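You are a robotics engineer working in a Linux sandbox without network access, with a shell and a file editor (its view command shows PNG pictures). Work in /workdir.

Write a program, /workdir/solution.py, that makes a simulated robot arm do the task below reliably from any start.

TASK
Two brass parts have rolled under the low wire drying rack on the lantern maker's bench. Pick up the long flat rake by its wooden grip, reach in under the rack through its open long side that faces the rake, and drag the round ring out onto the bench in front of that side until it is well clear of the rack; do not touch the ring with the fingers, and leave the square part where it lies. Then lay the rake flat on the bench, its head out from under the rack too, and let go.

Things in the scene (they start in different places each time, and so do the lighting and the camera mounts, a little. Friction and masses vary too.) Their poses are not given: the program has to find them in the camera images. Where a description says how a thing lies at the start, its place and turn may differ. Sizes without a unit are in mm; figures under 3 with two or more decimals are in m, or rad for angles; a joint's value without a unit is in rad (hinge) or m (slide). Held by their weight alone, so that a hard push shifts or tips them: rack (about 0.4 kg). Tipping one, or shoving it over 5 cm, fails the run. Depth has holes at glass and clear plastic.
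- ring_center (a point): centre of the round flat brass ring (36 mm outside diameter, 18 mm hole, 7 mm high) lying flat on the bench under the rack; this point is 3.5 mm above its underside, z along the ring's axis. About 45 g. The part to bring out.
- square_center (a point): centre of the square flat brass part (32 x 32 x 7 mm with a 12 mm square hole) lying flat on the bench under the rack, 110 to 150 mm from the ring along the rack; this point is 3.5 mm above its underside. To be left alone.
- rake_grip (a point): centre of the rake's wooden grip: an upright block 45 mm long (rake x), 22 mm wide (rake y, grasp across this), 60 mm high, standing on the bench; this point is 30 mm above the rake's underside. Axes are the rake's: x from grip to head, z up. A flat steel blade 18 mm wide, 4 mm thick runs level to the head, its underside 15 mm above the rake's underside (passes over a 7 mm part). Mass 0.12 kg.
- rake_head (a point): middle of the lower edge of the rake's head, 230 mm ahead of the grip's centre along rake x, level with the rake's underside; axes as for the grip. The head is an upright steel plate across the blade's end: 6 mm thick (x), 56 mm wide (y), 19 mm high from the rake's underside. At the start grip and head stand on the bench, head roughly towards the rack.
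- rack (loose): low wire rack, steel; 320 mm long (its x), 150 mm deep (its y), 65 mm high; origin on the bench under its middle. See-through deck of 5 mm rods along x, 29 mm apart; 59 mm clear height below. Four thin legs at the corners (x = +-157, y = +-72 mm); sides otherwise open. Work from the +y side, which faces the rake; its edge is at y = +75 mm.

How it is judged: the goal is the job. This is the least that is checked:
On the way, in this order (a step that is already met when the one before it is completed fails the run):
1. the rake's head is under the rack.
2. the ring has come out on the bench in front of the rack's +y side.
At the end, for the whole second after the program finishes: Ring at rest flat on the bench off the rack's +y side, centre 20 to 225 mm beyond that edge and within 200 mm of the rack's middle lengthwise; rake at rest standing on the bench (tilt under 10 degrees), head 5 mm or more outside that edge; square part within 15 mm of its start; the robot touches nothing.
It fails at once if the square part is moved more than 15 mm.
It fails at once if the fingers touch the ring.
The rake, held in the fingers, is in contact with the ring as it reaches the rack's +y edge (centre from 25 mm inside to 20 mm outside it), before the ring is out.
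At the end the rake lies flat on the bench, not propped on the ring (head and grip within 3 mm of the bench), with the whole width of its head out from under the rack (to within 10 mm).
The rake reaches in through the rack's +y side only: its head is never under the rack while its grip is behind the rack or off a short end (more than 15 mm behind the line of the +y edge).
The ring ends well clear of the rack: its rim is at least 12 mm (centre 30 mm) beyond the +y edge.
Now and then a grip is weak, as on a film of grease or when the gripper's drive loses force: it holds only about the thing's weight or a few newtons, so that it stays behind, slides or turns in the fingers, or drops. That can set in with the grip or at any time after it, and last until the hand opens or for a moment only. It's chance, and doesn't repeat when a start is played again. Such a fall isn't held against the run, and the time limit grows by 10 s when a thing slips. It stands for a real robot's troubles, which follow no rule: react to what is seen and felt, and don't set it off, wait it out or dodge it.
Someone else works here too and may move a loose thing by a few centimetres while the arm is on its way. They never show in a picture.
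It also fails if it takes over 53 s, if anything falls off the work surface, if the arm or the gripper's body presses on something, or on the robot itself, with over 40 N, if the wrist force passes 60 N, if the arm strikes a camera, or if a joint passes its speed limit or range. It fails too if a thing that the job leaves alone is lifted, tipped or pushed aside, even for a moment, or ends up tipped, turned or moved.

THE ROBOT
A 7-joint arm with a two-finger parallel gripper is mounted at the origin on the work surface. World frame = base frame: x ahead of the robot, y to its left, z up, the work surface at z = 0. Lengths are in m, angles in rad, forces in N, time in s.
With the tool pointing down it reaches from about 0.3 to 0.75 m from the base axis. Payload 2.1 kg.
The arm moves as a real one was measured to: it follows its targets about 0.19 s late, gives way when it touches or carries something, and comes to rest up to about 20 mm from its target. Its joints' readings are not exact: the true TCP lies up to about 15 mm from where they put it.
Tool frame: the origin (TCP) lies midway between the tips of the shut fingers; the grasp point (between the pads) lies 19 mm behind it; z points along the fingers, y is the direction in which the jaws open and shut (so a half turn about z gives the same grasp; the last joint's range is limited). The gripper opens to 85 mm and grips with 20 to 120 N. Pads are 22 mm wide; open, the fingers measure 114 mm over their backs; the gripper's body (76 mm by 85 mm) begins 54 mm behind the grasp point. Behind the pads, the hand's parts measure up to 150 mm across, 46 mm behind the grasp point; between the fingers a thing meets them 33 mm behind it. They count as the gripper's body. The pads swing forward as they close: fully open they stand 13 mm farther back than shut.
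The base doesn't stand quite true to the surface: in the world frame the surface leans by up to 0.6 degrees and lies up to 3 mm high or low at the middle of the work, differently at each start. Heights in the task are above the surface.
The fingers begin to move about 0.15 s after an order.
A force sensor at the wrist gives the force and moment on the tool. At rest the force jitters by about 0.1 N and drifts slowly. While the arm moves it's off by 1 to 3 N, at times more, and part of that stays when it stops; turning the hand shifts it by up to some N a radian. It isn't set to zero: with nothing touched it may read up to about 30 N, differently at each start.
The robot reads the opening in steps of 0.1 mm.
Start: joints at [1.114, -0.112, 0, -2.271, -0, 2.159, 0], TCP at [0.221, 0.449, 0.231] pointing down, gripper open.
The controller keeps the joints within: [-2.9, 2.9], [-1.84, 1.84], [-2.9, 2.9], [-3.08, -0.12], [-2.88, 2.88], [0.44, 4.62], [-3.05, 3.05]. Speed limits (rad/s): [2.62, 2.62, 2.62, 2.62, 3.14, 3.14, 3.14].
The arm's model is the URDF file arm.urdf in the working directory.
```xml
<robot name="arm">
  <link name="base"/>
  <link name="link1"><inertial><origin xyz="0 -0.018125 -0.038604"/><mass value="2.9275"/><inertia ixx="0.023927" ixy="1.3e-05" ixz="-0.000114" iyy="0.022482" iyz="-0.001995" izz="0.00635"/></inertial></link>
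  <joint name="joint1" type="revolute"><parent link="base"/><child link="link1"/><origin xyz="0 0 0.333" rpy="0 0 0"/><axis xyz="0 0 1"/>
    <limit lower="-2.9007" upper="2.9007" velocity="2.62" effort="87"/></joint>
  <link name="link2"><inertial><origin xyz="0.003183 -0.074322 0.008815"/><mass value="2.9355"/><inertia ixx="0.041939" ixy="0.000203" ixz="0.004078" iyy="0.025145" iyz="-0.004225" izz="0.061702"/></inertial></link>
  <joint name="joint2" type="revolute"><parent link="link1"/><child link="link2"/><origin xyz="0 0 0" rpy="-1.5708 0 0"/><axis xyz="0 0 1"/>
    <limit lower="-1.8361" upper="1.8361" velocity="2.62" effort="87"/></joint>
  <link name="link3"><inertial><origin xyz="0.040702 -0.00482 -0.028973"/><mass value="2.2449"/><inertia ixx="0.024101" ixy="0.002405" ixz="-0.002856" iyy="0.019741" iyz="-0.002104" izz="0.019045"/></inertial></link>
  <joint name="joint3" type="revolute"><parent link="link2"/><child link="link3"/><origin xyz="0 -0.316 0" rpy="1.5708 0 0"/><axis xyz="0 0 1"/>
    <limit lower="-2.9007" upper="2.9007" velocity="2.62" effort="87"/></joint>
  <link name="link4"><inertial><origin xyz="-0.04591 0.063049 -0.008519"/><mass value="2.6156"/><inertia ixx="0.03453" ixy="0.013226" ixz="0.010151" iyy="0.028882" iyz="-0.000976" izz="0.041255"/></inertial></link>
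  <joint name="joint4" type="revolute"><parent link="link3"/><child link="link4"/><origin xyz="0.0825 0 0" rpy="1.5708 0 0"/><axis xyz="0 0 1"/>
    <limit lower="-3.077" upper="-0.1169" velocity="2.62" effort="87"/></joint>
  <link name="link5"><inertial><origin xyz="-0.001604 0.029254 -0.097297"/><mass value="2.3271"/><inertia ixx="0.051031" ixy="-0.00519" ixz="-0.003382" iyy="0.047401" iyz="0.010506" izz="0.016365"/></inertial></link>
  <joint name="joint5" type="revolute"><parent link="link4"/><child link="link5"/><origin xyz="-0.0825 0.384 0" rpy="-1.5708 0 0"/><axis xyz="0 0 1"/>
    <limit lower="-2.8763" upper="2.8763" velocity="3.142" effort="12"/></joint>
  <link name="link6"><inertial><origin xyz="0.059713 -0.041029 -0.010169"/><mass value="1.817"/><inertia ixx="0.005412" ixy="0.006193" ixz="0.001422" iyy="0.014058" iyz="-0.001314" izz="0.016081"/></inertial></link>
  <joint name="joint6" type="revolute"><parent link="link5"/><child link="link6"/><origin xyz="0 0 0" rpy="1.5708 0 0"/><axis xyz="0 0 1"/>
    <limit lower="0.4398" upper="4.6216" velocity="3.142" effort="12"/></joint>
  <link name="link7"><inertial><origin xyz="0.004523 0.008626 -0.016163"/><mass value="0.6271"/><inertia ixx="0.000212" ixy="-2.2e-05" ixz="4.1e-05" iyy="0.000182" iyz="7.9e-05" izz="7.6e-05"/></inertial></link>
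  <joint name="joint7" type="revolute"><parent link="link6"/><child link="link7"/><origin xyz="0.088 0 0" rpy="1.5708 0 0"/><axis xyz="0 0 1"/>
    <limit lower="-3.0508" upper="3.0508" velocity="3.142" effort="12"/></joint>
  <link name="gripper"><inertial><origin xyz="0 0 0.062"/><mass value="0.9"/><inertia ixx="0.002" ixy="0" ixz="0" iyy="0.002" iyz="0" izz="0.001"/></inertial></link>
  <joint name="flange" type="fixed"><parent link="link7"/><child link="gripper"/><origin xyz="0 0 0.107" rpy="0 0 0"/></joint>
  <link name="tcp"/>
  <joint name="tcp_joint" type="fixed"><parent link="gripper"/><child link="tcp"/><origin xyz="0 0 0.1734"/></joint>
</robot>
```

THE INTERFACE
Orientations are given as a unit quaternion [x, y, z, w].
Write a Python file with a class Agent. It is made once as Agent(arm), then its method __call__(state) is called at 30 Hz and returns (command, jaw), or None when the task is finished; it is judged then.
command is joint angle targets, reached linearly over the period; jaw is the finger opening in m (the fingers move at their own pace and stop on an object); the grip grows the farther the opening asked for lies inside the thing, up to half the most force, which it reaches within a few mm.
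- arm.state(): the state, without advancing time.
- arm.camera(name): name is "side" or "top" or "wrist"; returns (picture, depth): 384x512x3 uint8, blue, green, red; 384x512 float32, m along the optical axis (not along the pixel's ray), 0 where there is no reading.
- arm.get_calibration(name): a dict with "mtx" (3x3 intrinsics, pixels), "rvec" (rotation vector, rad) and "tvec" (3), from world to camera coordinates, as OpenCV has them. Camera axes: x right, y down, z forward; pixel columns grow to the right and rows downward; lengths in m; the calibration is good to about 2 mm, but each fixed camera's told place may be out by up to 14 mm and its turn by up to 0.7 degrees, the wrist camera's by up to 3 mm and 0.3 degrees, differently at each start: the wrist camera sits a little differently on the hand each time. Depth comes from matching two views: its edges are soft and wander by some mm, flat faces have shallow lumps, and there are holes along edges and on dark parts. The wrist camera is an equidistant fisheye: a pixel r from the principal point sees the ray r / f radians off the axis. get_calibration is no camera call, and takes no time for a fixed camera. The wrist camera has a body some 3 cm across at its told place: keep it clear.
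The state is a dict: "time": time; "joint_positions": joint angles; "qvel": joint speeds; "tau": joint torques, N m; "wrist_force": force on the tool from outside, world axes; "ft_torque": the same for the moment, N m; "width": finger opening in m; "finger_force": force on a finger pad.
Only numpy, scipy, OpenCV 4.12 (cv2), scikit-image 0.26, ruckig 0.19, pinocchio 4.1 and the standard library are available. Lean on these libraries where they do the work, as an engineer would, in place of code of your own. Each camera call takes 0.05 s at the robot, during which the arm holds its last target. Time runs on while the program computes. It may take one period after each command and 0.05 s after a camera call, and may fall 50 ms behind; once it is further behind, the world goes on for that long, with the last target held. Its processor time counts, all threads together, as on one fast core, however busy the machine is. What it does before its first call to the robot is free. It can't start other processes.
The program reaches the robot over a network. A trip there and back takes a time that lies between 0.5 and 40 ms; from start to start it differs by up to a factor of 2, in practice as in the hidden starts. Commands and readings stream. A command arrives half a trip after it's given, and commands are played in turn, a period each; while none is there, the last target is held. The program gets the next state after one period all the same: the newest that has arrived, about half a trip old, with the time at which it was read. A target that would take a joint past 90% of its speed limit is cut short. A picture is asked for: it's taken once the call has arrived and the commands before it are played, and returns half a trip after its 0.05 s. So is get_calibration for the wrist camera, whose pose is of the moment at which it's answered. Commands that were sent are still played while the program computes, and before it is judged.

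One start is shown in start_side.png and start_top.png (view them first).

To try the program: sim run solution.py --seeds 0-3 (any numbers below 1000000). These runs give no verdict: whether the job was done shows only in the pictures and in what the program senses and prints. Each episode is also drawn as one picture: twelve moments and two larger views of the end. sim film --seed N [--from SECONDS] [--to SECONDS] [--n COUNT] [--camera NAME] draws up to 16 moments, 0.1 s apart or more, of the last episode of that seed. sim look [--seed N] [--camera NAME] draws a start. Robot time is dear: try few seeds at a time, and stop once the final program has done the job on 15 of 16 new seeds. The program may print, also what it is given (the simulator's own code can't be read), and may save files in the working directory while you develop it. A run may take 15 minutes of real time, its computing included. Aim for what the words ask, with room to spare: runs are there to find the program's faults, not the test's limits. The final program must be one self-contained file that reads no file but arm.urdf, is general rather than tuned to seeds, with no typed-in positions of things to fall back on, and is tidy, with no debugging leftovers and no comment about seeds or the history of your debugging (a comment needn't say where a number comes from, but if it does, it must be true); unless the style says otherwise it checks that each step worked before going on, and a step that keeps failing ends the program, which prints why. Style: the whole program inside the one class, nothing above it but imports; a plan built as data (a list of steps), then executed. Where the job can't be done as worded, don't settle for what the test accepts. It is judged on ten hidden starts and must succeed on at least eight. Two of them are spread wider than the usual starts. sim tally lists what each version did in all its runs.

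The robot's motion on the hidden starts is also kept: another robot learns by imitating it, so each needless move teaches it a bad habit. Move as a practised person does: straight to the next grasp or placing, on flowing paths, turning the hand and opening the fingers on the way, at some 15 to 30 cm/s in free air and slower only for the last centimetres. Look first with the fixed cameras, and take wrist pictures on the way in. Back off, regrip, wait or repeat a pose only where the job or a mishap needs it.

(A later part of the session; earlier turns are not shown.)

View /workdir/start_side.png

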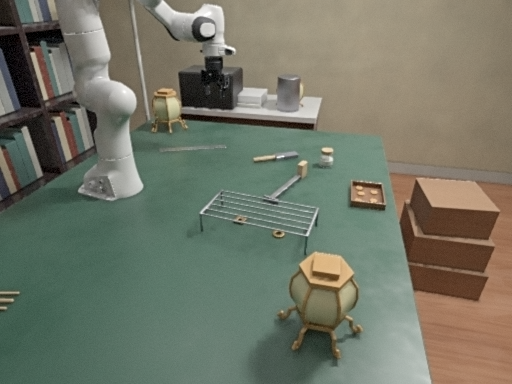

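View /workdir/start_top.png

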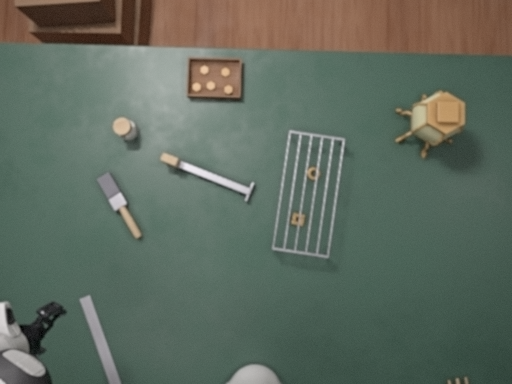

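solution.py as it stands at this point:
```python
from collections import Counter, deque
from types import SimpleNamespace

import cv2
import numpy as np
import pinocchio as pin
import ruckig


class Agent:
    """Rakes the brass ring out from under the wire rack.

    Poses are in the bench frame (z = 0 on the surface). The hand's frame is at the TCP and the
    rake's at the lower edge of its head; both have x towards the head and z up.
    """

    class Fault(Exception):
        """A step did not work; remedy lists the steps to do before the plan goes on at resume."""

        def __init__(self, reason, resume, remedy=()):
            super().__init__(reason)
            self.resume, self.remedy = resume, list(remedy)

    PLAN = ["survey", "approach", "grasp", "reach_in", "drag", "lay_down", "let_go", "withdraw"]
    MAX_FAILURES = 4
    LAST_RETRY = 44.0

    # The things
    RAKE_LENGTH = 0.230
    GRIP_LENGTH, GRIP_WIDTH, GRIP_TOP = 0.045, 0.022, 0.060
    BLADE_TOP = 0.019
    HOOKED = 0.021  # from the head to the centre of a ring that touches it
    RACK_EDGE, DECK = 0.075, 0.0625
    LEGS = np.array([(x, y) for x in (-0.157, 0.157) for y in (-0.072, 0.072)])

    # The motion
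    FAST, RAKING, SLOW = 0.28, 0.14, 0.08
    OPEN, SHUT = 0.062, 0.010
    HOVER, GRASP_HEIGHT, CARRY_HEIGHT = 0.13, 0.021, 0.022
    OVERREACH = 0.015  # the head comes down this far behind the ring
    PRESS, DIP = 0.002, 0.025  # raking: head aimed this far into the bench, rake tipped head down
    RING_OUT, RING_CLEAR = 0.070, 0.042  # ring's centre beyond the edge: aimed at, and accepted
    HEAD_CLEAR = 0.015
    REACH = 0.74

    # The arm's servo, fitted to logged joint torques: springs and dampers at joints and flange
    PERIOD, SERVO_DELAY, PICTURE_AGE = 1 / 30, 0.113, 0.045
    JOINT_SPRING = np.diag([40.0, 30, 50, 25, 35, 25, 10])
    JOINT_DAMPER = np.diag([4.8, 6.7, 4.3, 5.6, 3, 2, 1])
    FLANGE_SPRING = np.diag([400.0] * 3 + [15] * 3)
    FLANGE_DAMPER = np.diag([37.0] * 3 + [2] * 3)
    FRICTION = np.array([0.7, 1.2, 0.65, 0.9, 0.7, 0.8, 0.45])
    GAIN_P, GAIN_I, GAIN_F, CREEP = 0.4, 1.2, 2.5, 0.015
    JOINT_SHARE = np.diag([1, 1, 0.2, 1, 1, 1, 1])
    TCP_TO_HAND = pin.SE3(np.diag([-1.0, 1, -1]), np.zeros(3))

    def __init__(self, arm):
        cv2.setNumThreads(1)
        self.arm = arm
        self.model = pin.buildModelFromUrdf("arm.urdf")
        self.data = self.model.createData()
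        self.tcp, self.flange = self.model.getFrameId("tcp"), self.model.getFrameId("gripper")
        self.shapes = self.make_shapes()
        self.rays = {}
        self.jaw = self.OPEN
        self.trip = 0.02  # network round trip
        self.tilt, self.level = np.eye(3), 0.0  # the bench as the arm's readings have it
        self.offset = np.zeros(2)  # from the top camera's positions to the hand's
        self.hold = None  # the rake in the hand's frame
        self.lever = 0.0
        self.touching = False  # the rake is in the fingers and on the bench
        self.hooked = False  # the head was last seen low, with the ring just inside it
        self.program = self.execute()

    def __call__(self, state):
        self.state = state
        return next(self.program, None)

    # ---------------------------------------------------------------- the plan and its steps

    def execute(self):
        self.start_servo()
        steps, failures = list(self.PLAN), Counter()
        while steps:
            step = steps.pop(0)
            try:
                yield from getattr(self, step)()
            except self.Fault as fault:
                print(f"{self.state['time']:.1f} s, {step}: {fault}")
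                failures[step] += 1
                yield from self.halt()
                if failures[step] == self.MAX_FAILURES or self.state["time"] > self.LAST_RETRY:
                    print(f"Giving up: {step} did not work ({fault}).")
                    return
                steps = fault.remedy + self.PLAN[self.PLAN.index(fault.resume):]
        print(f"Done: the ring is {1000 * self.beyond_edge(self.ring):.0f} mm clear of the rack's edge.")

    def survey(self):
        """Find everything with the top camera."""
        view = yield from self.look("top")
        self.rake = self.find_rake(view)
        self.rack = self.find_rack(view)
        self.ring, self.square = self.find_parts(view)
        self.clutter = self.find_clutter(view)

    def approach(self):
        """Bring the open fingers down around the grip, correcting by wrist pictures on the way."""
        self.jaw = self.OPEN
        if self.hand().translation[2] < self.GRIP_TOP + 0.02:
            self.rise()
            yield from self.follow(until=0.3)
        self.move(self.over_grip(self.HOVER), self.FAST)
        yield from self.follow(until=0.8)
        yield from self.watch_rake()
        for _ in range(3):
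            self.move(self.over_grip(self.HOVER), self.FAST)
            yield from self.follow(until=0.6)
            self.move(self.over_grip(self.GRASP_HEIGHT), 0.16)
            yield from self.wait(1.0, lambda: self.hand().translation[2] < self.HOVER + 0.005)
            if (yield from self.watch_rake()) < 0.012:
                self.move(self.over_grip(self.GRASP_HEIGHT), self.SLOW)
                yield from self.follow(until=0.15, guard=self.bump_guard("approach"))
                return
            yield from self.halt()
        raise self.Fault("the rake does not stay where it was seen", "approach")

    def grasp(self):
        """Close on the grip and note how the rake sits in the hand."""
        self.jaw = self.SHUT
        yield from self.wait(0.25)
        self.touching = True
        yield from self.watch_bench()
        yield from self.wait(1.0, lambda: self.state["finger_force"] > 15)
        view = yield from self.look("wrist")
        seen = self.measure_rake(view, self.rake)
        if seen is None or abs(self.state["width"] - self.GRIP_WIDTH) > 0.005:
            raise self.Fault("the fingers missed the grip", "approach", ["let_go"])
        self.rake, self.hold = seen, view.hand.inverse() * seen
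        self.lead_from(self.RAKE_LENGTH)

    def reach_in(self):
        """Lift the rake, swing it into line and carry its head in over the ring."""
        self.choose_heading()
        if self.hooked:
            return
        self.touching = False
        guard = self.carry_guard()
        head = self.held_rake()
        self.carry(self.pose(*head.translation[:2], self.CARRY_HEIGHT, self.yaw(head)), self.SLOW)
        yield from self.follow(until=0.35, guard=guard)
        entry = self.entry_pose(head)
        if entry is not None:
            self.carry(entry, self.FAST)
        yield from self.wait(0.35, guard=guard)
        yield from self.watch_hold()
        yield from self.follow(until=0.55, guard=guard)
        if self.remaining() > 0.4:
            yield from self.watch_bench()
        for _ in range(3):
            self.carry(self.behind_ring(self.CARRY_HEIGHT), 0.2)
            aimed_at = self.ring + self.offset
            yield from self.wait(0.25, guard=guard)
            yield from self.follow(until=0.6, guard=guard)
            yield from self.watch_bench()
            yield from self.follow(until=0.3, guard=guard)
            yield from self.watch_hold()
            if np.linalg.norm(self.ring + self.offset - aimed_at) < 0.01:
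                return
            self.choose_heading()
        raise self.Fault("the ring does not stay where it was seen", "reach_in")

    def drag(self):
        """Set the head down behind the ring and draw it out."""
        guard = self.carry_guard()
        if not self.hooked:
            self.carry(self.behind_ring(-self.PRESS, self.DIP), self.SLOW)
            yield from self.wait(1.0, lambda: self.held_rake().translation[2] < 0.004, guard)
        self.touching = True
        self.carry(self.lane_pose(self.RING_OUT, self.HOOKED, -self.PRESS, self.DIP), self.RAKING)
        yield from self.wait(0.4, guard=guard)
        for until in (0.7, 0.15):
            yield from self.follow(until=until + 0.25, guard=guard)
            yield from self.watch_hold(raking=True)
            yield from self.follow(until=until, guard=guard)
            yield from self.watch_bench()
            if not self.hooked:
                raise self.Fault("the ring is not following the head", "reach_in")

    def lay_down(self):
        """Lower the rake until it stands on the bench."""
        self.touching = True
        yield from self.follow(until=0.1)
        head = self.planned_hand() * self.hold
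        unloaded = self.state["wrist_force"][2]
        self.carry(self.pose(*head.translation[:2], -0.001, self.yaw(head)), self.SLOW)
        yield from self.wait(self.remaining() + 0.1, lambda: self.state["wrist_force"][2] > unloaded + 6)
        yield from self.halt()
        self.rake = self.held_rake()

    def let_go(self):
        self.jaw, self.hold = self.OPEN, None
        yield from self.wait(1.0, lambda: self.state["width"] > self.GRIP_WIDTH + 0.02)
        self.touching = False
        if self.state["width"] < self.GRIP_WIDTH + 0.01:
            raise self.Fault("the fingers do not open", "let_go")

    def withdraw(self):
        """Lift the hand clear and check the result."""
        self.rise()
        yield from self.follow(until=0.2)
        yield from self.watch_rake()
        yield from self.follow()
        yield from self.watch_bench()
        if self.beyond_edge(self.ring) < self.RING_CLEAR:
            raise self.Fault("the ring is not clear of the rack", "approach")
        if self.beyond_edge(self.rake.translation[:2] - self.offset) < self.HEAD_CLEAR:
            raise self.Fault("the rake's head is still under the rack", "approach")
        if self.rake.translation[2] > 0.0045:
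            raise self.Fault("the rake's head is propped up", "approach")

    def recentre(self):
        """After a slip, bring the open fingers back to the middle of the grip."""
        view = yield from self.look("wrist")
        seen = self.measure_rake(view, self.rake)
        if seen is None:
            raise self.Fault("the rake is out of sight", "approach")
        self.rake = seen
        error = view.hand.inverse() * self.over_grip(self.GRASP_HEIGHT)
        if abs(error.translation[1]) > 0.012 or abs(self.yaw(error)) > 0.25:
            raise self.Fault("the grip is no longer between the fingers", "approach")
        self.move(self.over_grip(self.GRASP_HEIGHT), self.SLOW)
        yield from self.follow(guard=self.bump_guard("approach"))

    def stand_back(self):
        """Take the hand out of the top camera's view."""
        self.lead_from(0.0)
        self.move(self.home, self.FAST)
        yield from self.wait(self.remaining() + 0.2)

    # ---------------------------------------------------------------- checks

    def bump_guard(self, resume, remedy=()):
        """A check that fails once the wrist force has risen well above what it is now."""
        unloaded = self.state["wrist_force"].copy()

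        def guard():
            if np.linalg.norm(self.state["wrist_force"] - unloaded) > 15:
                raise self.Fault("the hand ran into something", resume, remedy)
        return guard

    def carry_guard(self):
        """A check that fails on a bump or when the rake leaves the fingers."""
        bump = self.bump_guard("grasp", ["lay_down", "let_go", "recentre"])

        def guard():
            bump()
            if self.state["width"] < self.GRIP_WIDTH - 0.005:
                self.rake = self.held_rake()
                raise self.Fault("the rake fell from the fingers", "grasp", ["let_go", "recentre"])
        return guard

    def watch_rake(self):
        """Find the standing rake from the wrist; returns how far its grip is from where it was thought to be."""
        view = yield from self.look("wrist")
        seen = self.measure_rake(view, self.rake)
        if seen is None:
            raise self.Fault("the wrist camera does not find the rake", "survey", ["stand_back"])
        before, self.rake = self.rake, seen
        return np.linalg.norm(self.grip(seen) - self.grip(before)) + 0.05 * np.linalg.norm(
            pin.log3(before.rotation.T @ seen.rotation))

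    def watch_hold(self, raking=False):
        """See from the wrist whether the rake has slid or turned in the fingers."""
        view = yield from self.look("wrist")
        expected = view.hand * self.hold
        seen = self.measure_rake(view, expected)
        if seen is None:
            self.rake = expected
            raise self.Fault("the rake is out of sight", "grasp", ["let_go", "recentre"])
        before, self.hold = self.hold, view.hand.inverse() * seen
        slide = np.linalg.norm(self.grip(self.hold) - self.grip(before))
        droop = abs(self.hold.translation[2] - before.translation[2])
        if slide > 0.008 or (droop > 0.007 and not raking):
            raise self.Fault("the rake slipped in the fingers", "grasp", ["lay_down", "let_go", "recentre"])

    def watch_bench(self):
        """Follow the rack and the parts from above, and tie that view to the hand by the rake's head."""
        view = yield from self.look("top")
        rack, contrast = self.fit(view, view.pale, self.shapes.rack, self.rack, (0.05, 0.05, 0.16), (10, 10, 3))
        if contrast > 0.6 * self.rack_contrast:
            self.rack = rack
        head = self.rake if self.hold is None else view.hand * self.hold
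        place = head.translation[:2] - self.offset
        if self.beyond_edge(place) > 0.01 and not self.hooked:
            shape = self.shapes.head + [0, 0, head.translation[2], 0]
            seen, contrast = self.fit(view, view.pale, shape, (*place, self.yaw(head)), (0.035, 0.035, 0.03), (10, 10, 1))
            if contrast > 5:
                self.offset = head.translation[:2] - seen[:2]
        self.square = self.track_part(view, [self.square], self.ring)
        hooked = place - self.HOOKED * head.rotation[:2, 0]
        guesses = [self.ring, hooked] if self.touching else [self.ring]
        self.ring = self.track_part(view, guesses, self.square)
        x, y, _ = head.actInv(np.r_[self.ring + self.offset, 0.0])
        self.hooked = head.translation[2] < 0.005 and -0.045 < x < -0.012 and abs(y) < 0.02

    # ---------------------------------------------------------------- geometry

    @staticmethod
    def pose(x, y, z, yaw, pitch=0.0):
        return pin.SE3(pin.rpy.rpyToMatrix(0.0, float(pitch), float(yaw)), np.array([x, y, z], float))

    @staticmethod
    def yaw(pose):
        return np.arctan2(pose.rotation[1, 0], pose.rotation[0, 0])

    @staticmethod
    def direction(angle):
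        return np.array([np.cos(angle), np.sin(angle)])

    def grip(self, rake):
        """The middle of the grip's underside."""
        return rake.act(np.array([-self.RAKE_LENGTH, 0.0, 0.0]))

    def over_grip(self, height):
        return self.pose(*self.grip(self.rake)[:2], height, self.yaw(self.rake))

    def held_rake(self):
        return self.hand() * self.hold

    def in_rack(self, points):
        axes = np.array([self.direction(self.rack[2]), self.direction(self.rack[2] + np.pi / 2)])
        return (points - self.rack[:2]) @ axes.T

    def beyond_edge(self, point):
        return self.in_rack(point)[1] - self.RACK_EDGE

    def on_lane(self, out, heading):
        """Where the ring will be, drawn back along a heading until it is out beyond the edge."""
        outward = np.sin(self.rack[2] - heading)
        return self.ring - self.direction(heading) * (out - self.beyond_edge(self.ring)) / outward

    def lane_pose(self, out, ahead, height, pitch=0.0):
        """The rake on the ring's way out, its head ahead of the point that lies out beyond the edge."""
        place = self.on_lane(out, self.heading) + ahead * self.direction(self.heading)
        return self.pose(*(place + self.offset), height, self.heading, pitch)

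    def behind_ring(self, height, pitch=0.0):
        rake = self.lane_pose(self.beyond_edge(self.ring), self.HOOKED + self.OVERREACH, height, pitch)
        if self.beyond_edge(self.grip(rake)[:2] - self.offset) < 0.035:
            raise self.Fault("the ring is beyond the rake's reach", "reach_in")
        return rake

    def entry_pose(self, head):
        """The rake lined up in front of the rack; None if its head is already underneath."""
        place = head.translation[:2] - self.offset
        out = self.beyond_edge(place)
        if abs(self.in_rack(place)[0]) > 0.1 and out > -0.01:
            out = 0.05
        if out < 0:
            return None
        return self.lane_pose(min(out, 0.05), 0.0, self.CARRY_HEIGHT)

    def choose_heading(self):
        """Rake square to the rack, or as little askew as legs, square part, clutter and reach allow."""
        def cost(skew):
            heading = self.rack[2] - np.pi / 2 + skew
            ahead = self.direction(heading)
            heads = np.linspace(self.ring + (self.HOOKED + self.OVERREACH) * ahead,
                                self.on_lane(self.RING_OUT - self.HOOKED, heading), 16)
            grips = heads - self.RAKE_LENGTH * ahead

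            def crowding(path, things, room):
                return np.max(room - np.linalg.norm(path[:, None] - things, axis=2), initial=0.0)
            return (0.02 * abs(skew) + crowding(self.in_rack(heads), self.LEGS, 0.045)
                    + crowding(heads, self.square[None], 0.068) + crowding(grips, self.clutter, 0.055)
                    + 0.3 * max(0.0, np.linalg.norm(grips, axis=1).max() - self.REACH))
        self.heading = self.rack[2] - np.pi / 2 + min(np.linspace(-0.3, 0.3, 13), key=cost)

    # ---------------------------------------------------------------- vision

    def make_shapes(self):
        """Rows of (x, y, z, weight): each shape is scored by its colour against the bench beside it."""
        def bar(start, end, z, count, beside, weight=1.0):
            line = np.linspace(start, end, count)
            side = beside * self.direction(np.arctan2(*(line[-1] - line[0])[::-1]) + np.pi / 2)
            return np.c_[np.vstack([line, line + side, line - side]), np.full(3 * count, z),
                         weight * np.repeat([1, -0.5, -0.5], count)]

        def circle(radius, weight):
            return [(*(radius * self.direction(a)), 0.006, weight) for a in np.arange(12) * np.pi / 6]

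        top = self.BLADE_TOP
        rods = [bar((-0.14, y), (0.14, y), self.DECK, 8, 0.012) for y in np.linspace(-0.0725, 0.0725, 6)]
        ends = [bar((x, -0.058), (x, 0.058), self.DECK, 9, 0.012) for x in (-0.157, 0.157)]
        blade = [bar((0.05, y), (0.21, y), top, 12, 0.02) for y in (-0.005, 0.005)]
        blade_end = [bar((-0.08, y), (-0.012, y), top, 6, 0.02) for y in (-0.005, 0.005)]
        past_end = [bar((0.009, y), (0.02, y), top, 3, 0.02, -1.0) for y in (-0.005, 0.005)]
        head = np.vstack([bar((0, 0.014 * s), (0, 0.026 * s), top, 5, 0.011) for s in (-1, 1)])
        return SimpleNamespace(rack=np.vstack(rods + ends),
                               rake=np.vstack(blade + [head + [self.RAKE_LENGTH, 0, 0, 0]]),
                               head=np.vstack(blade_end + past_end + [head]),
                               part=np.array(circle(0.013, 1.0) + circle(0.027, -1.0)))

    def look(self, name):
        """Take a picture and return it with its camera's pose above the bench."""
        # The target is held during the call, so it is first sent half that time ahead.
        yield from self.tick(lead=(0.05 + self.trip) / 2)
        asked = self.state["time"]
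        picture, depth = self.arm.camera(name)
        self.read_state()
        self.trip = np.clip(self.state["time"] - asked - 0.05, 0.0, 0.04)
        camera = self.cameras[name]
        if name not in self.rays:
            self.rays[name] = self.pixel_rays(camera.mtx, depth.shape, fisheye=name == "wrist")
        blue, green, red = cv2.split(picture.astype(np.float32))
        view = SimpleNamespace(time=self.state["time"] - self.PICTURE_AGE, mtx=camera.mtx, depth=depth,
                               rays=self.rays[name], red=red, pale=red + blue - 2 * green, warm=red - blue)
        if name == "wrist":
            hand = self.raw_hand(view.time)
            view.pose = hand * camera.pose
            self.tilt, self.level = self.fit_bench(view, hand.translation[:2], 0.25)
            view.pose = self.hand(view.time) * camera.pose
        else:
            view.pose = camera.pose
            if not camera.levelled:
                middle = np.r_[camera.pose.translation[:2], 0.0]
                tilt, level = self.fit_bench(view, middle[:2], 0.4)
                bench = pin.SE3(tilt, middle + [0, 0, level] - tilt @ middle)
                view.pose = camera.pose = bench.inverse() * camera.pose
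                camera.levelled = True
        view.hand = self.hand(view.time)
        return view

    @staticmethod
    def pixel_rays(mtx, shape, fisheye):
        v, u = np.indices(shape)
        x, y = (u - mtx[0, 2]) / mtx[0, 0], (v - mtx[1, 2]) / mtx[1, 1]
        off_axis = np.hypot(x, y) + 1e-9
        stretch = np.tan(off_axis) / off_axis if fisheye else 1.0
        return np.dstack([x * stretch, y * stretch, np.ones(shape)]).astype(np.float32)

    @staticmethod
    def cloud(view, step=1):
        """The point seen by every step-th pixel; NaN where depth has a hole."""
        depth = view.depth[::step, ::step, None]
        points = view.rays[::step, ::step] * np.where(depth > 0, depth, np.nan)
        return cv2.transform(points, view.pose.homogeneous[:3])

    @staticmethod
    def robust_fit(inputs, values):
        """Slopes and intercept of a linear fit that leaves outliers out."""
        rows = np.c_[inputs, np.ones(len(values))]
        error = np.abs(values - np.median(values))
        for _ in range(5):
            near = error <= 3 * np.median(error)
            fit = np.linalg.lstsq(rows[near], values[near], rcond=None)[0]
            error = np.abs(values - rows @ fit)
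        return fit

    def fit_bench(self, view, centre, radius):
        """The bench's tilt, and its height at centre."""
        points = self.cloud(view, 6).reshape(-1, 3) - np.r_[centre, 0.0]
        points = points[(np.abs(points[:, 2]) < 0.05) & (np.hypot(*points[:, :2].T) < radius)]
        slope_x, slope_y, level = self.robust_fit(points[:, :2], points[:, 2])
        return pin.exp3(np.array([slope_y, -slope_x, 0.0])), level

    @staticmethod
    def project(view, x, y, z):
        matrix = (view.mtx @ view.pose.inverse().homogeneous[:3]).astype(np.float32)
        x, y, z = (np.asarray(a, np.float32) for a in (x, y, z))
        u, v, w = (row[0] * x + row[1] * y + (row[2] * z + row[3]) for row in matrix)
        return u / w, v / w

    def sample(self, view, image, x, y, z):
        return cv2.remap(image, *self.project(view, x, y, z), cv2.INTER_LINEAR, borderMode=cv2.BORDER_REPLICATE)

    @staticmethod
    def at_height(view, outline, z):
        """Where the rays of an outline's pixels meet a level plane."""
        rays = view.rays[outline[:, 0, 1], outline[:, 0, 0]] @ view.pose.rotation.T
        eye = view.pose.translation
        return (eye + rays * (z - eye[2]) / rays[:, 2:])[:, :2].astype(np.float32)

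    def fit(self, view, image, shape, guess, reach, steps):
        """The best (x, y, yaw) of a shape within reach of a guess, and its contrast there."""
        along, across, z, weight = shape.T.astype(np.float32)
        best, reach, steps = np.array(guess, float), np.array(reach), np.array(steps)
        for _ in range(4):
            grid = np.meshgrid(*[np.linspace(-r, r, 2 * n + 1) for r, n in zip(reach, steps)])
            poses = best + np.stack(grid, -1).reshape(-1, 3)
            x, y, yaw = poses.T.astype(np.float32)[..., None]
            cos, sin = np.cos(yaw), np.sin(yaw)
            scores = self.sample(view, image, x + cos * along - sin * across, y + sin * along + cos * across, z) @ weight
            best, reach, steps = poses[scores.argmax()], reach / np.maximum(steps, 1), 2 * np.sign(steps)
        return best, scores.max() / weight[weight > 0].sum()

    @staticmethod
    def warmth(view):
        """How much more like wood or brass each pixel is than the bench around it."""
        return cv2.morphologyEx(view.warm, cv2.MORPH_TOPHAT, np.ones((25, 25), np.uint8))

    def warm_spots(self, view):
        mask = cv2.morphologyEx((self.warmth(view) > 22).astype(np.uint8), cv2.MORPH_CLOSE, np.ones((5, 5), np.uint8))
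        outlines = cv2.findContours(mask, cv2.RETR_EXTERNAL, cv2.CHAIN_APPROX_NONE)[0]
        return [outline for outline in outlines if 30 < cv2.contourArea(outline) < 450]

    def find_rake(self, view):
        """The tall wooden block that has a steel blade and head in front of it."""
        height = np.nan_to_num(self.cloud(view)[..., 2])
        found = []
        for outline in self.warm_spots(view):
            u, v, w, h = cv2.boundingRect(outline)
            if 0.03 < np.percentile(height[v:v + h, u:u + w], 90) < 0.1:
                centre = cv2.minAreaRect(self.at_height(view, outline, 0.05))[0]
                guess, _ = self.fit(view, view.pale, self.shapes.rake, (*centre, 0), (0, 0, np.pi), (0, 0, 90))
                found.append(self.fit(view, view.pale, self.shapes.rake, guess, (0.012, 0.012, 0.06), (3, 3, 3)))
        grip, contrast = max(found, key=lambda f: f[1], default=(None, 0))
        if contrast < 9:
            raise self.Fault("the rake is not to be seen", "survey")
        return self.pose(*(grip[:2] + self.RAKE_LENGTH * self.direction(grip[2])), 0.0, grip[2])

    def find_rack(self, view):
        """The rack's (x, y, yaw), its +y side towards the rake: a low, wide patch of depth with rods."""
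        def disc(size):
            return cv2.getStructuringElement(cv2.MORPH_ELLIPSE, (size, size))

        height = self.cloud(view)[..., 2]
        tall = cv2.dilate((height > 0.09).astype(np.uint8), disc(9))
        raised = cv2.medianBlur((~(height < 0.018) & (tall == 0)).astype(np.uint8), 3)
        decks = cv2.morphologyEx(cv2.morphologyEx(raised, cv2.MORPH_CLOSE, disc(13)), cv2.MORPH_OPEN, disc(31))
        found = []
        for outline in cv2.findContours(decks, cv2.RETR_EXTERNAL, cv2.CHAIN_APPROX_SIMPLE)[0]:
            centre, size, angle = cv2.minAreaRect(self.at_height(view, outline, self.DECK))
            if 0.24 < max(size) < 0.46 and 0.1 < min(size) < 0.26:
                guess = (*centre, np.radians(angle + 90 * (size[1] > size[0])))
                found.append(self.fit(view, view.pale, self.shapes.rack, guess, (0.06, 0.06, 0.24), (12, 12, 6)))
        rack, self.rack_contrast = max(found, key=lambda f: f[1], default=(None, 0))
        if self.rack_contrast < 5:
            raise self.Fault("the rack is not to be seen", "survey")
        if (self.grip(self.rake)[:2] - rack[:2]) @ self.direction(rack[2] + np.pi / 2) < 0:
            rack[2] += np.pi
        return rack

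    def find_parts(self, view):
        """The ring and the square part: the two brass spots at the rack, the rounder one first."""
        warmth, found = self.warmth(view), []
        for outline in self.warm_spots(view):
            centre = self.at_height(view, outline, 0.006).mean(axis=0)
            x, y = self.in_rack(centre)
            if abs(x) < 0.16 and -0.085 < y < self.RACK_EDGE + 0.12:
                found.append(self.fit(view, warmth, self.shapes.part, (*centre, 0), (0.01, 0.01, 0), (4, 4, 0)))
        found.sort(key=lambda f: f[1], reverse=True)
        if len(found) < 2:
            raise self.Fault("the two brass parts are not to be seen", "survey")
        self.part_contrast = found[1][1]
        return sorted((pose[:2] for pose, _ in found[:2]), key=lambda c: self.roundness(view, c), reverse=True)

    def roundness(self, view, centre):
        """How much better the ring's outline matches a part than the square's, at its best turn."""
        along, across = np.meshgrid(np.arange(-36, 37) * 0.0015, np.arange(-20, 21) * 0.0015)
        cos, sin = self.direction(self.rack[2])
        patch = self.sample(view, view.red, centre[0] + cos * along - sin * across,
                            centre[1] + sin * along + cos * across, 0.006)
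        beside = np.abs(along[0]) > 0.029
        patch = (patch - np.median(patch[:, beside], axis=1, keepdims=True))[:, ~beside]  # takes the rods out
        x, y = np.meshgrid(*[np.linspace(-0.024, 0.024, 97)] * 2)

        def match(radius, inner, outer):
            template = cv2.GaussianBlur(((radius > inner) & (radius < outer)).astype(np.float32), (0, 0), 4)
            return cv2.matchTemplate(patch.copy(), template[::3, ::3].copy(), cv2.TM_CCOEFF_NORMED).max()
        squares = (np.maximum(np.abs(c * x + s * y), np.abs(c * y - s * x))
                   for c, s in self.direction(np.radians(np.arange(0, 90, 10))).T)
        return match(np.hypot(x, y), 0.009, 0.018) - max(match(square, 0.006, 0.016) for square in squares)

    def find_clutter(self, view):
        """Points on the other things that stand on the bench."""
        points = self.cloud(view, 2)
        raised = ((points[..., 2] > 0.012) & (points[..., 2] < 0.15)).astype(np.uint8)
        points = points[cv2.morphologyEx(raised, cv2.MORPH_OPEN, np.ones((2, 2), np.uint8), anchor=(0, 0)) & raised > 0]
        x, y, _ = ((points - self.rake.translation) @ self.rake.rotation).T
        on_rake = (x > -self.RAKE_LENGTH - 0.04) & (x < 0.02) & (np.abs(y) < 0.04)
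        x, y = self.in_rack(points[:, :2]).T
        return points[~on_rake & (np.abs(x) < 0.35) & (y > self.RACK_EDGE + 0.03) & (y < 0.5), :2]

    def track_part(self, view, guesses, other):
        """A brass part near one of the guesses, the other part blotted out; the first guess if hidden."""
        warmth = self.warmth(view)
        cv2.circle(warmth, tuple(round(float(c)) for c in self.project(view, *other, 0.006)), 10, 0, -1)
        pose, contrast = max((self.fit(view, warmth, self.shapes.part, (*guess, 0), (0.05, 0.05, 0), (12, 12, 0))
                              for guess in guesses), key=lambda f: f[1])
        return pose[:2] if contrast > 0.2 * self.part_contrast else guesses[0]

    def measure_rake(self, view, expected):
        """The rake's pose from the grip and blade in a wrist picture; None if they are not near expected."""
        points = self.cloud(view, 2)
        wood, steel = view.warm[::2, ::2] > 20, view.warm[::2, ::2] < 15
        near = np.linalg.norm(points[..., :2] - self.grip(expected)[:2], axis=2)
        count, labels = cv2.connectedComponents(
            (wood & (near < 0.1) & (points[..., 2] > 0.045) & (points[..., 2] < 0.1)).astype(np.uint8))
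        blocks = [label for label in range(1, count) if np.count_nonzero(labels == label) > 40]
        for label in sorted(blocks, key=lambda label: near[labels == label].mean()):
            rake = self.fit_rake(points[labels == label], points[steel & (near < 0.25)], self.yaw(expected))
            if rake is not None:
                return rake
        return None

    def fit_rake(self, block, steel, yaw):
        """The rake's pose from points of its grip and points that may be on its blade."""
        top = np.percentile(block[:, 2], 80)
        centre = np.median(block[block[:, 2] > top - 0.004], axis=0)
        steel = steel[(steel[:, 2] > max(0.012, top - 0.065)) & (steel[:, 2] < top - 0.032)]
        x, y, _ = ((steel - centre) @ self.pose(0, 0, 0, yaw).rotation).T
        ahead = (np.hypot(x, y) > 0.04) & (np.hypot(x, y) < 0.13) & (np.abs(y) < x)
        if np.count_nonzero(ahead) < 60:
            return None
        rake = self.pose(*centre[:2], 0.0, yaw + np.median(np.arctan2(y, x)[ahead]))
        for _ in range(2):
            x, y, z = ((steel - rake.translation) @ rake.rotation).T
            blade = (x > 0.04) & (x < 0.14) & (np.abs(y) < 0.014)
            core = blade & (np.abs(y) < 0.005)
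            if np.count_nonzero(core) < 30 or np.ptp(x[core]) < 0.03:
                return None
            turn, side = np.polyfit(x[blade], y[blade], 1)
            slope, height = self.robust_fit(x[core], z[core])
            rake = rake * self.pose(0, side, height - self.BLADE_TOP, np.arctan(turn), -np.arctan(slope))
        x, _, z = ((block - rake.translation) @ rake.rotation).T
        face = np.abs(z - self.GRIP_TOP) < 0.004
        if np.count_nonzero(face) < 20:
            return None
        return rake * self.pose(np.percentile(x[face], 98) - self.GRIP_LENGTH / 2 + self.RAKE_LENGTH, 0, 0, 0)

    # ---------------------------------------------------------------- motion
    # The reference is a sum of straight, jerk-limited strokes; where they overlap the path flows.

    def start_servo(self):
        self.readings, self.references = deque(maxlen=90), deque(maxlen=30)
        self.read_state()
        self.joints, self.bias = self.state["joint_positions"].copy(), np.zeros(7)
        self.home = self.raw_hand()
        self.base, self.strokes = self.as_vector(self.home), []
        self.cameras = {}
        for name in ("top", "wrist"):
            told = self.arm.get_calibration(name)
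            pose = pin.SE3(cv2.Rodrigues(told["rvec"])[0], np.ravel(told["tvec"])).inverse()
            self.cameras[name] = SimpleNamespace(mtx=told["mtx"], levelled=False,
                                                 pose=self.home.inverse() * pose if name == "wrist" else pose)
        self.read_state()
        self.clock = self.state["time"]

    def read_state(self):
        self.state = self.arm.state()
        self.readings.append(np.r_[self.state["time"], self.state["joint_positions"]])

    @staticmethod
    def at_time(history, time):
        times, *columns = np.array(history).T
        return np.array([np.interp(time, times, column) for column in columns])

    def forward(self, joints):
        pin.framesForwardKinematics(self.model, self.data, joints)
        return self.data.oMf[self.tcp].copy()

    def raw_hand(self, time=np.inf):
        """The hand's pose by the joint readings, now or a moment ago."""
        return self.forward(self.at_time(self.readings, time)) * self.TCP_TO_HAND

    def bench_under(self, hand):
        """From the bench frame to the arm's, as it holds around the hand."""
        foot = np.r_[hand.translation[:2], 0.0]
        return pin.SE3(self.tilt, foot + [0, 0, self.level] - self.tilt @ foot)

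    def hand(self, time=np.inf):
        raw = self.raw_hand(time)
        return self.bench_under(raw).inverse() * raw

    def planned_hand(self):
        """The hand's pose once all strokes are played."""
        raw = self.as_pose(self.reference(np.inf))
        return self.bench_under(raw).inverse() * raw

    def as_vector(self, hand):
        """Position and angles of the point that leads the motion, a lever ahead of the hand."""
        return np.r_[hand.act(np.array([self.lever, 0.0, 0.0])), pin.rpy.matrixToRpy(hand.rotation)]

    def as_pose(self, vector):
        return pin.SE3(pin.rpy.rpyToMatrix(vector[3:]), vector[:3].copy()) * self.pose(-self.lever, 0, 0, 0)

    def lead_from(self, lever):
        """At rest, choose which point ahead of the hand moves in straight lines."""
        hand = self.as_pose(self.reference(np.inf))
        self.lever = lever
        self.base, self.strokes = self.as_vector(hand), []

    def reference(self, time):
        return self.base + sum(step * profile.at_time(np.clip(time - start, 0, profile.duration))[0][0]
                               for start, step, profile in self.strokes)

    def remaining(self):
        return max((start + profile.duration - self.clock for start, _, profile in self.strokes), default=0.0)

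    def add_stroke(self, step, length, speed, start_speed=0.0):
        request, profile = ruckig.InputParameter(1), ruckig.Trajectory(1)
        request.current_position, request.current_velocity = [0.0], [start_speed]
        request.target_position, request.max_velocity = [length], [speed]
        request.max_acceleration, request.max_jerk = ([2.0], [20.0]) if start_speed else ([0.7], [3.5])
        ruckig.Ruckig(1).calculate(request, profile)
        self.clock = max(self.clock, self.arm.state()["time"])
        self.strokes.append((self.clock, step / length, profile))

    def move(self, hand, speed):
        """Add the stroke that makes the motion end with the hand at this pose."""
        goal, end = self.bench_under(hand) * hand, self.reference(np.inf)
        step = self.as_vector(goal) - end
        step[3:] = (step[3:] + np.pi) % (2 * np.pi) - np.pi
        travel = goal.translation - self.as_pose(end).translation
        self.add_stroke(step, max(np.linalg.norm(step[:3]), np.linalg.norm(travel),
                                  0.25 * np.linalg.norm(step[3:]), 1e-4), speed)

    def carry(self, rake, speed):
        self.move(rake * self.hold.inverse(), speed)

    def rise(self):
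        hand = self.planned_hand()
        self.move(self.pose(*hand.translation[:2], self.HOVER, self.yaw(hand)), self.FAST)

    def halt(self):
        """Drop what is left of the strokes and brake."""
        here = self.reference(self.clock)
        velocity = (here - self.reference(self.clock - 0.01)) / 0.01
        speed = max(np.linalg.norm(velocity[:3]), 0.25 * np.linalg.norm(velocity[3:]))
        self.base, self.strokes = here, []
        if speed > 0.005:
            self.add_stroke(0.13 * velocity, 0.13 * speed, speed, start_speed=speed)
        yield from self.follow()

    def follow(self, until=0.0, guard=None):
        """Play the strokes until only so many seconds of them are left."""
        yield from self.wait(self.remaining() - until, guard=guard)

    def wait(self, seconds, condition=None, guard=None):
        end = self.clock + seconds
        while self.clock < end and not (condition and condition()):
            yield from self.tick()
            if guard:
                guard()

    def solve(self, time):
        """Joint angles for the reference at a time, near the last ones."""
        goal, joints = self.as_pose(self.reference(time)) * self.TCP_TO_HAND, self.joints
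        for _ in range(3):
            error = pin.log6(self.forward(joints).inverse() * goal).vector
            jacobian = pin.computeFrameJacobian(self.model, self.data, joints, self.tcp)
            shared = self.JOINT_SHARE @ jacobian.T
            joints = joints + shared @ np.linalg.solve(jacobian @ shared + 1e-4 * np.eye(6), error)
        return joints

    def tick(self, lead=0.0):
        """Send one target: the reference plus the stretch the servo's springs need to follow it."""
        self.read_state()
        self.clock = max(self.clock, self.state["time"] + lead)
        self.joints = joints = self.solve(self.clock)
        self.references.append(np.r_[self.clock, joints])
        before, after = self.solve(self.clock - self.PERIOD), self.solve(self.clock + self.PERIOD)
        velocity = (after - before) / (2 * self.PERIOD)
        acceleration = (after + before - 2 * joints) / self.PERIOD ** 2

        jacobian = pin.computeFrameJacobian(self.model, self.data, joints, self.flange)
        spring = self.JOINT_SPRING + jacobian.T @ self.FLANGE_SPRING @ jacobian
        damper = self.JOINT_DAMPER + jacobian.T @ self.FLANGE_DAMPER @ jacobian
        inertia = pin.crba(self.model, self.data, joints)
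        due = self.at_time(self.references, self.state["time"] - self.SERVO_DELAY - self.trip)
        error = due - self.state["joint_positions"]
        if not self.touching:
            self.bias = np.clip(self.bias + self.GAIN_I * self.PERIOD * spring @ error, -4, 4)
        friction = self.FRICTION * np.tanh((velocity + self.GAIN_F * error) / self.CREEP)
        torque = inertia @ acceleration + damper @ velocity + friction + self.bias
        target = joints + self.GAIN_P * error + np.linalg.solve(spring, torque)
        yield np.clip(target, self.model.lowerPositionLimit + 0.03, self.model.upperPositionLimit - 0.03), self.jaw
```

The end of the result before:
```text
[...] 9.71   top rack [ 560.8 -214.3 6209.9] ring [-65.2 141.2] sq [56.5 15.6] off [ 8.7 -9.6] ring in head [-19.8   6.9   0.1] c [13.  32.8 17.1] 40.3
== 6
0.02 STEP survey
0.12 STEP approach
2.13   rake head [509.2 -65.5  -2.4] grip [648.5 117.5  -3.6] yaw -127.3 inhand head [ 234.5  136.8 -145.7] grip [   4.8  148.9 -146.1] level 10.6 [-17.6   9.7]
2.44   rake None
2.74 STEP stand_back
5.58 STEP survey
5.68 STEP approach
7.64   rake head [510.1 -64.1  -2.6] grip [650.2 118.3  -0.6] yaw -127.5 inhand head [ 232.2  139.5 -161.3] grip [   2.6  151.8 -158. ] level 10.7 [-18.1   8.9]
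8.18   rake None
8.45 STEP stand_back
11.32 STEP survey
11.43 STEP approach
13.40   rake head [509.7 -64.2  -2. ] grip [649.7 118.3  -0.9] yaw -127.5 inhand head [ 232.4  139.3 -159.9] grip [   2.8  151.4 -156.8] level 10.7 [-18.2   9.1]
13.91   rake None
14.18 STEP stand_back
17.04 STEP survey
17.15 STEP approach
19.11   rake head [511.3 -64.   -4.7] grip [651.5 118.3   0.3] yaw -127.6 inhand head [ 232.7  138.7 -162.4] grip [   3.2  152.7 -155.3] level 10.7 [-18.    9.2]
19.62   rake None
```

```bash
cd /workdir; cat > wv.py <<'E'
import sys,pickle,numpy as np,pinocchio as pin,cv2
from types import SimpleNamespace as NS
from solution import Agent
a=Agent(None)
def view(v):
    n,t,(pic,dep),pose,hand,mtx=v;b,g,r=cv2.split(pic.astype('f4'))
    return NS(time=t,mtx=mtx,depth=dep,rays=a.pixel_rays(mtx,dep.shape,n=='wrist'),red=r,pale=r+b-2*g,warm=r-b,pose=pin.SE3(pose),hand=pin.SE3(hand),pic=pic,name=n)
if __name__=='__main__':
  o=[]
  for x in sys.argv[1:]:
    s,t=x.split(':');V=pickle.load(open(f'data/run{s}.pkl','rb'))[2];v=view(min([v for v in V if v[0]=='wrist'],key=lambda v:abs(v[1]-float(t))))
    z=a.cloud(v)[...,2];h=cv2.applyColorMap(np.clip(np.nan_to_num(z+.005)/.09*255,0,255).astype('u1'),cv2.COLORMAP_JET);h[np.isnan(z)]=0
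    o.append(np.hstack([v.pic,h,cv2.applyColorMap(np.clip(v.warm*2+98,0,255).astype('u1'),cv2.COLORMAP_JET)]))
  cv2.imwrite('pics/a.png',np.vstack(o))
E
python wv.py 3:1.7 3:6.6 6:2.4 2:4
```

View /workdir/pics/a.png

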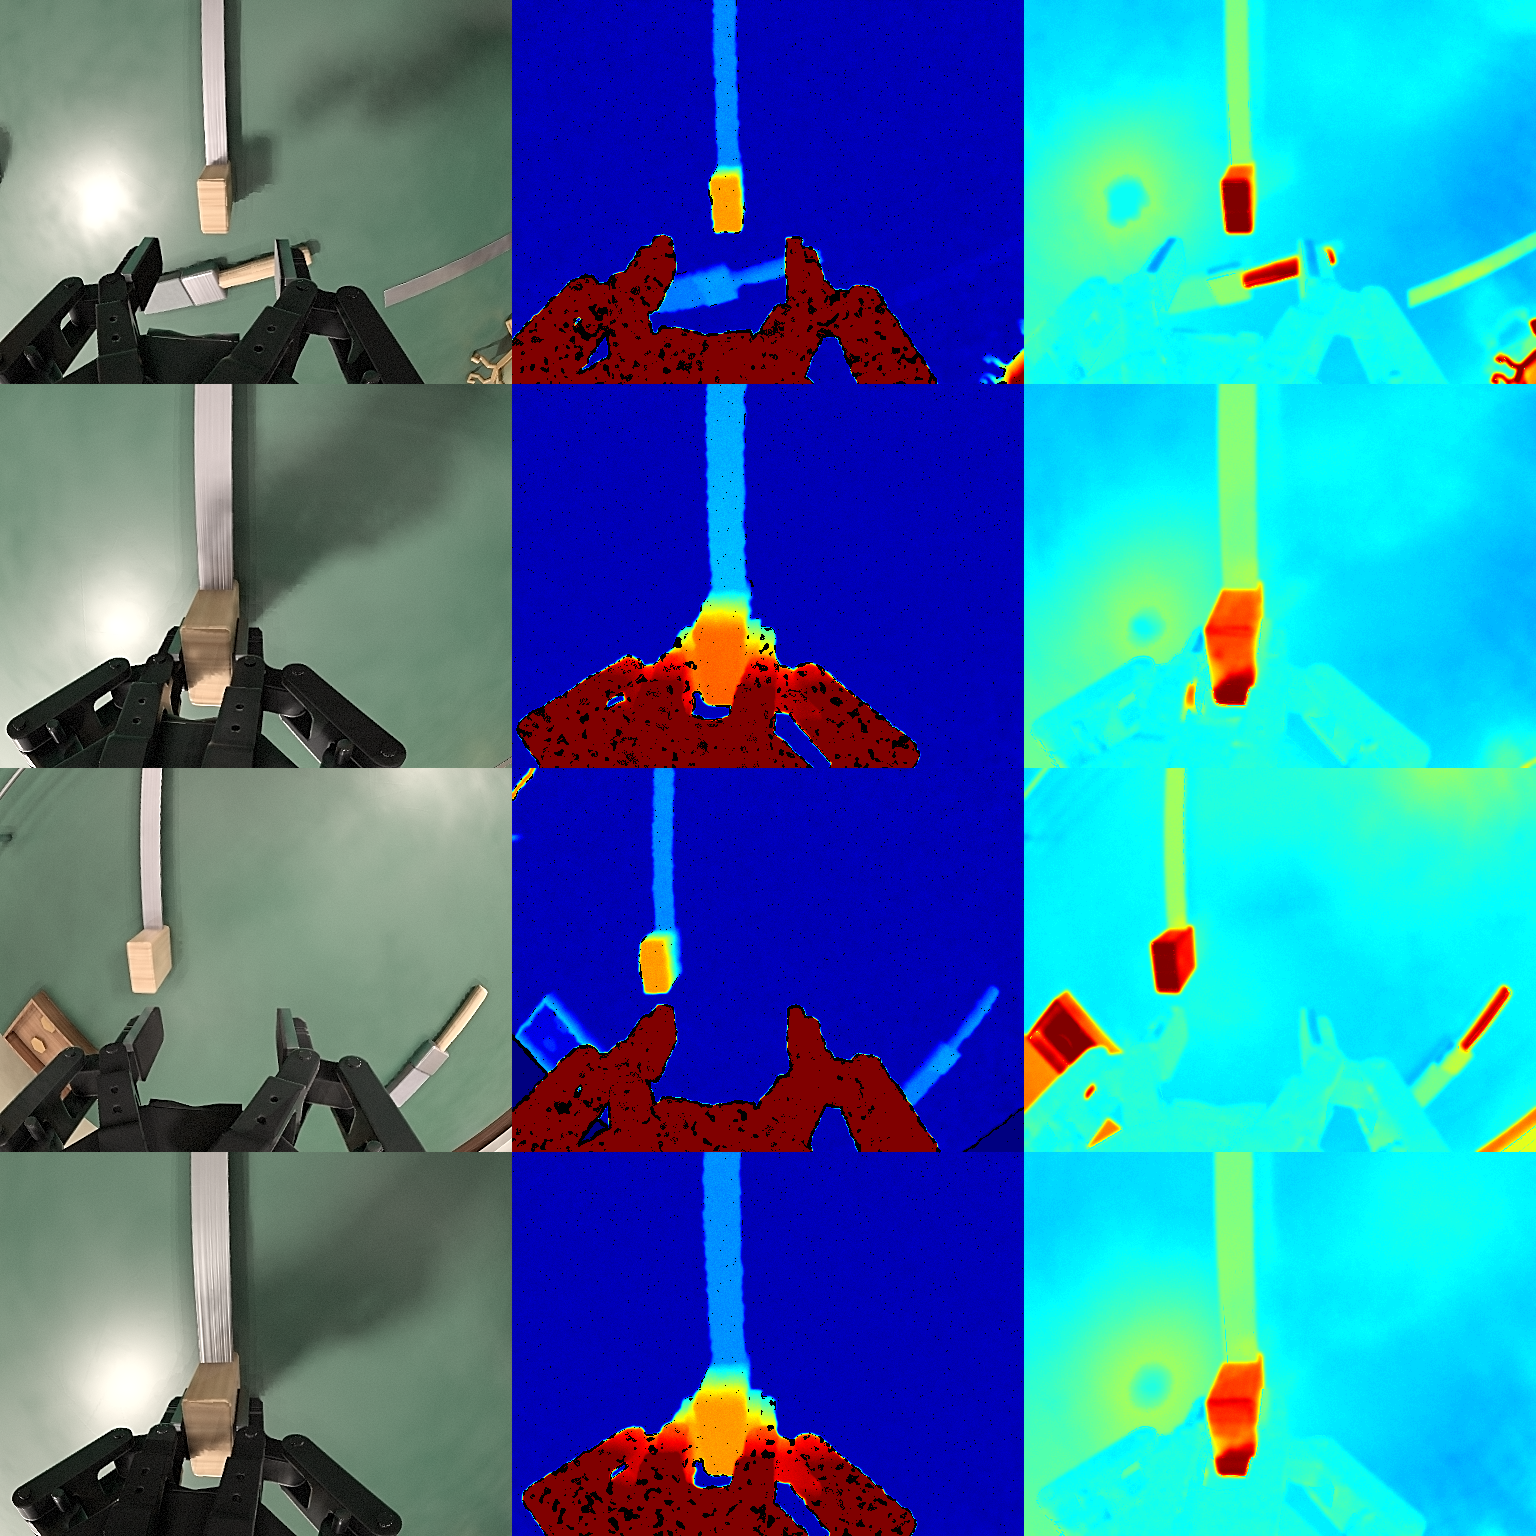

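```bash
cd /workdir; python - <<'E'
s=open('solution.py').read()
a=s.index("        wood, steel = view.warm");b=s.index("        blocks = [label")
s=s[:a]+'''        grip = self.grip(expected)
        near = np.linalg.norm(points[..., :2] - grip[:2], axis=2)
        wood = (view.warm[::2, ::2] > 12) & (view.red[::2, ::2] > 50)
        high = (points[..., 2] > max(0.045, grip[2] + 0.032)) & (points[..., 2] < 0.11)
        count, labels = cv2.connectedComponents((wood & high & (near < 0.1)).astype(np.uint8))
'''+s[b:]
s=s.replace("points[steel & (near < 0.25)]","points[near < 0.25]")
s=s.replace('''        hooked = place - self.HOOKED * head.rotation[:2, 0]
        guesses = [self.ring, hooked] if self.touching else [self.ring]
''','''        # A ring on the head is all but hidden by the blade, whereas one left behind is in plain view.
        on_head = place - self.HOOKED * head.rotation[:2, 0]
        guesses = [on_head, self.ring] if raking or self.hooked else [self.ring]
''').replace("def watch_bench(self):","def watch_bench(self, raking=False):").replace('''            yield from self.watch_bench()
            if not self.hooked''','''            yield from self.watch_bench(raking=True)
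            if not self.hooked''').replace("< self.HOVER + 0.005","< self.HOVER - 0.005")
open('solution.py','w').write(s)
s=open('wrap.txt').read()
s=s.replace("def watch_bench(s):","def watch_bench(s,**k):").replace("super().watch_bench()","super().watch_bench(**k)")
open('wrap.txt','w').write(s)
E
cat > rep.py <<'E'
from wv import *
import time
np.set_printoptions(suppress=True,precision=1)
for s in sys.argv[1:]:
    V=[view(v) for v in pickle.load(open(f'data/run{s}.pkl','rb'))[2]];r=a.find_rake(V[0]);print('==',s)
    for v in V:
        if v.name!='wrist':continue
        e=r if v.hand.translation[2]>.07 else v.hand*a.pose(.23,0,-.021,0)
        t=time.process_time();m=a.measure_rake(v,e);t=time.process_time()-t
        if m is None:print(v.time,None);continue
        r=m;h=v.hand.inverse()*r
        print('%.1f'%v.time,r.translation*1e3,a.grip(r)*1e3,'   ',h.translation*1e3,a.grip(h)*1e3,'%.0fms'%(t*1e3))
E
OMP_NUM_THREADS=1 python rep.py 2 3 6
```

```text
== 2
1.5 [628.5  18.5   2. ] [484.7 198.   -0.8]     [ 316.5  194.2 -154.1] [ 115.9   81.8 -159.7] 4ms
2.0 [626.   -6.4  -0.6] [504.2 188.7  -0. ]     [ 266.5    9.3 -125.1] [  36.6   13.4 -126.7] 4ms
2.5 [625.5  -8.3   0.5] [504.  187.   -0.3]     [ 243.6  -31.7 -104.9] [  17.1    8.5 -107.3] 4ms
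4.0 [623.9  -6.4   0.1] [502.7 189.1   0.1]     [228.1   2.3 -21.9] [ -1.9  -1.8 -21.3] 4ms
4.8 [616.8 -25.9  20.9] [509.4 177.5  21.9]     [228.1   2.4 -22.1] [ -1.9  -1.9 -21.1] 4ms
6.4 [ 538.6 -348.4   20. ] [ 570.6 -120.7   23.8]     [228.1   1.9 -22.2] [ -1.9  -1.7 -21.1] 4ms
7.8 [ 544.4 -318.7   -0.4] [573.4 -90.6   4.2]     [228.2   2.  -21.5] [ -1.8  -1.9 -21.1] 4ms
8.3 [ 553.5 -241.5   -0.2] [582.6 -13.4   4.3]     [228.2   2.1 -21.6] [ -1.7  -1.9 -21.1] 4ms
10.4 [ 558.9 -215.5    0.3] [585.5  13.   -0.3]     [ 231.3    4.9 -122.7] [   1.4   -1.5 -123.9] 4ms
== 3
1.2 [489.4 118.8  -0.3] [462.3 347.2  -0.2]     [ 233.9  186.4 -169.7] [  13.   122.5 -169.1] 4ms
1.7 [484.9 114.8  -0.1] [458.9 343.3  -0.1]     [ 227.5   13.9 -118.3] [  -2.5   10.7 -119.1] 4ms
2.9 [483.5 115.3  -0. ] [457.  343.7   0. ]     [231.6  -2.  -20. ] [  1.6  -1.9 -19. ] 5ms
3.7 [488.6  96.9  21.4] [463.7 325.6  21.3]     [231.5  -1.6 -20.2] [  1.5  -1.9 -19. ] 5ms
5.2 [ 521.7 -178.5   21.8] [509.9  51.2  22.6]     [231.7  -1.8 -20. ] [  1.7  -1.9 -19.1] 5ms
6.6 [ 515.7 -132.2   -0.1] [514.1  97.7   5.1]     [231.7  -2.  -19.4] [  1.7  -1.8 -18.9] 5ms
7.3 [ 516.  -102.1   -0.6] [516.  127.9   0.2]     [233.6  -2.2 -19.2] [  3.7  -0.4 -23.3] 4ms
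8.5 [ 511.5 -102.1   -0.3] [517.5 127.8   0.1]     [230.5   6.7 -22.4] [  0.6  -1.5 -22.2] 5ms
9.0 [517.7 -79.7  -0.2] [516.  150.3   0. ]     [230.5   7.4 -22.2] [  0.7  -1.9 -22.3] 5ms
9.8 [530.  -49.2  -0.3] [517.3 180.4  -0. ]     [231.7  10.7 -22.1] [  2.   -1.3 -23.2] 4ms
10.8 [527.  -50.    0.2] [516.5 179.8  -0.2]     [232.    2.2 -22. ] [  2.   -1.5 -22.8] 5ms
11.4 [539.6 -37.2  -0.1] [518.3 191.8  -0.1]     [232.    2.5 -21.8] [  2.1  -1.7 -22.8] 5ms
11.6 [549.2 -24.8  -0.2] [521.4 203.5   1.5]     [232.1   2.3 -22.1] [  2.1  -1.6 -22.6] 5ms
13.5 [556.5 -24.2  -0.2] [525.2 203.7   0. ]     [ 234.4    9.5 -123.3] [   4.5    2.9 -123.9] 5ms
== 6
2.1 [515.7 -70.3   0.6] [653.4 113.9  -0.7]     [ 234.8  144.8 -142.5] [   5.1  154.9 -143.1] 4ms
2.4 [513.  -69.2  -0.3] [654.4 112.2  -0.1]     [ 228.7   64.7 -128.6] [  -1.1   72.4 -128.6] 3ms
7.6 [516.  -69.2  -0.2] [654.2 114.6  -0.3]     [ 233.1  147.2 -158.9] [   3.3  157.1 -157.7] 3ms
8.1 [511.5 -70.8  -0.1] [650.8 112.2   0.1]     [ 234.8   19.3 -120.8] [   4.8   19.6 -122.2] 4ms
13.4 [515.1 -68.7  -0. ] [654.5 114.3  -0.2]     [ 233.1  146.3 -157.9] [   3.4  157.5 -156.1] 3ms
13.9 [511.3 -71.5  -0.2] [650.6 111.6  -0.2]     [ 235.    24.5 -124.9] [   5.    25.3 -126.4] 3ms
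19.1 [515.9 -69.   -0.1] [654.7 114.5  -0.1]     [ 234.3  145.4 -157.8] [   4.6  157.5 -155.8] 3ms
19.6 [511.9 -70.8  -0.2] [652.8 110.9   0. ]     [ 234.8   22.2 -124.9] [   4.8   25.1 -126. ] 4ms
```

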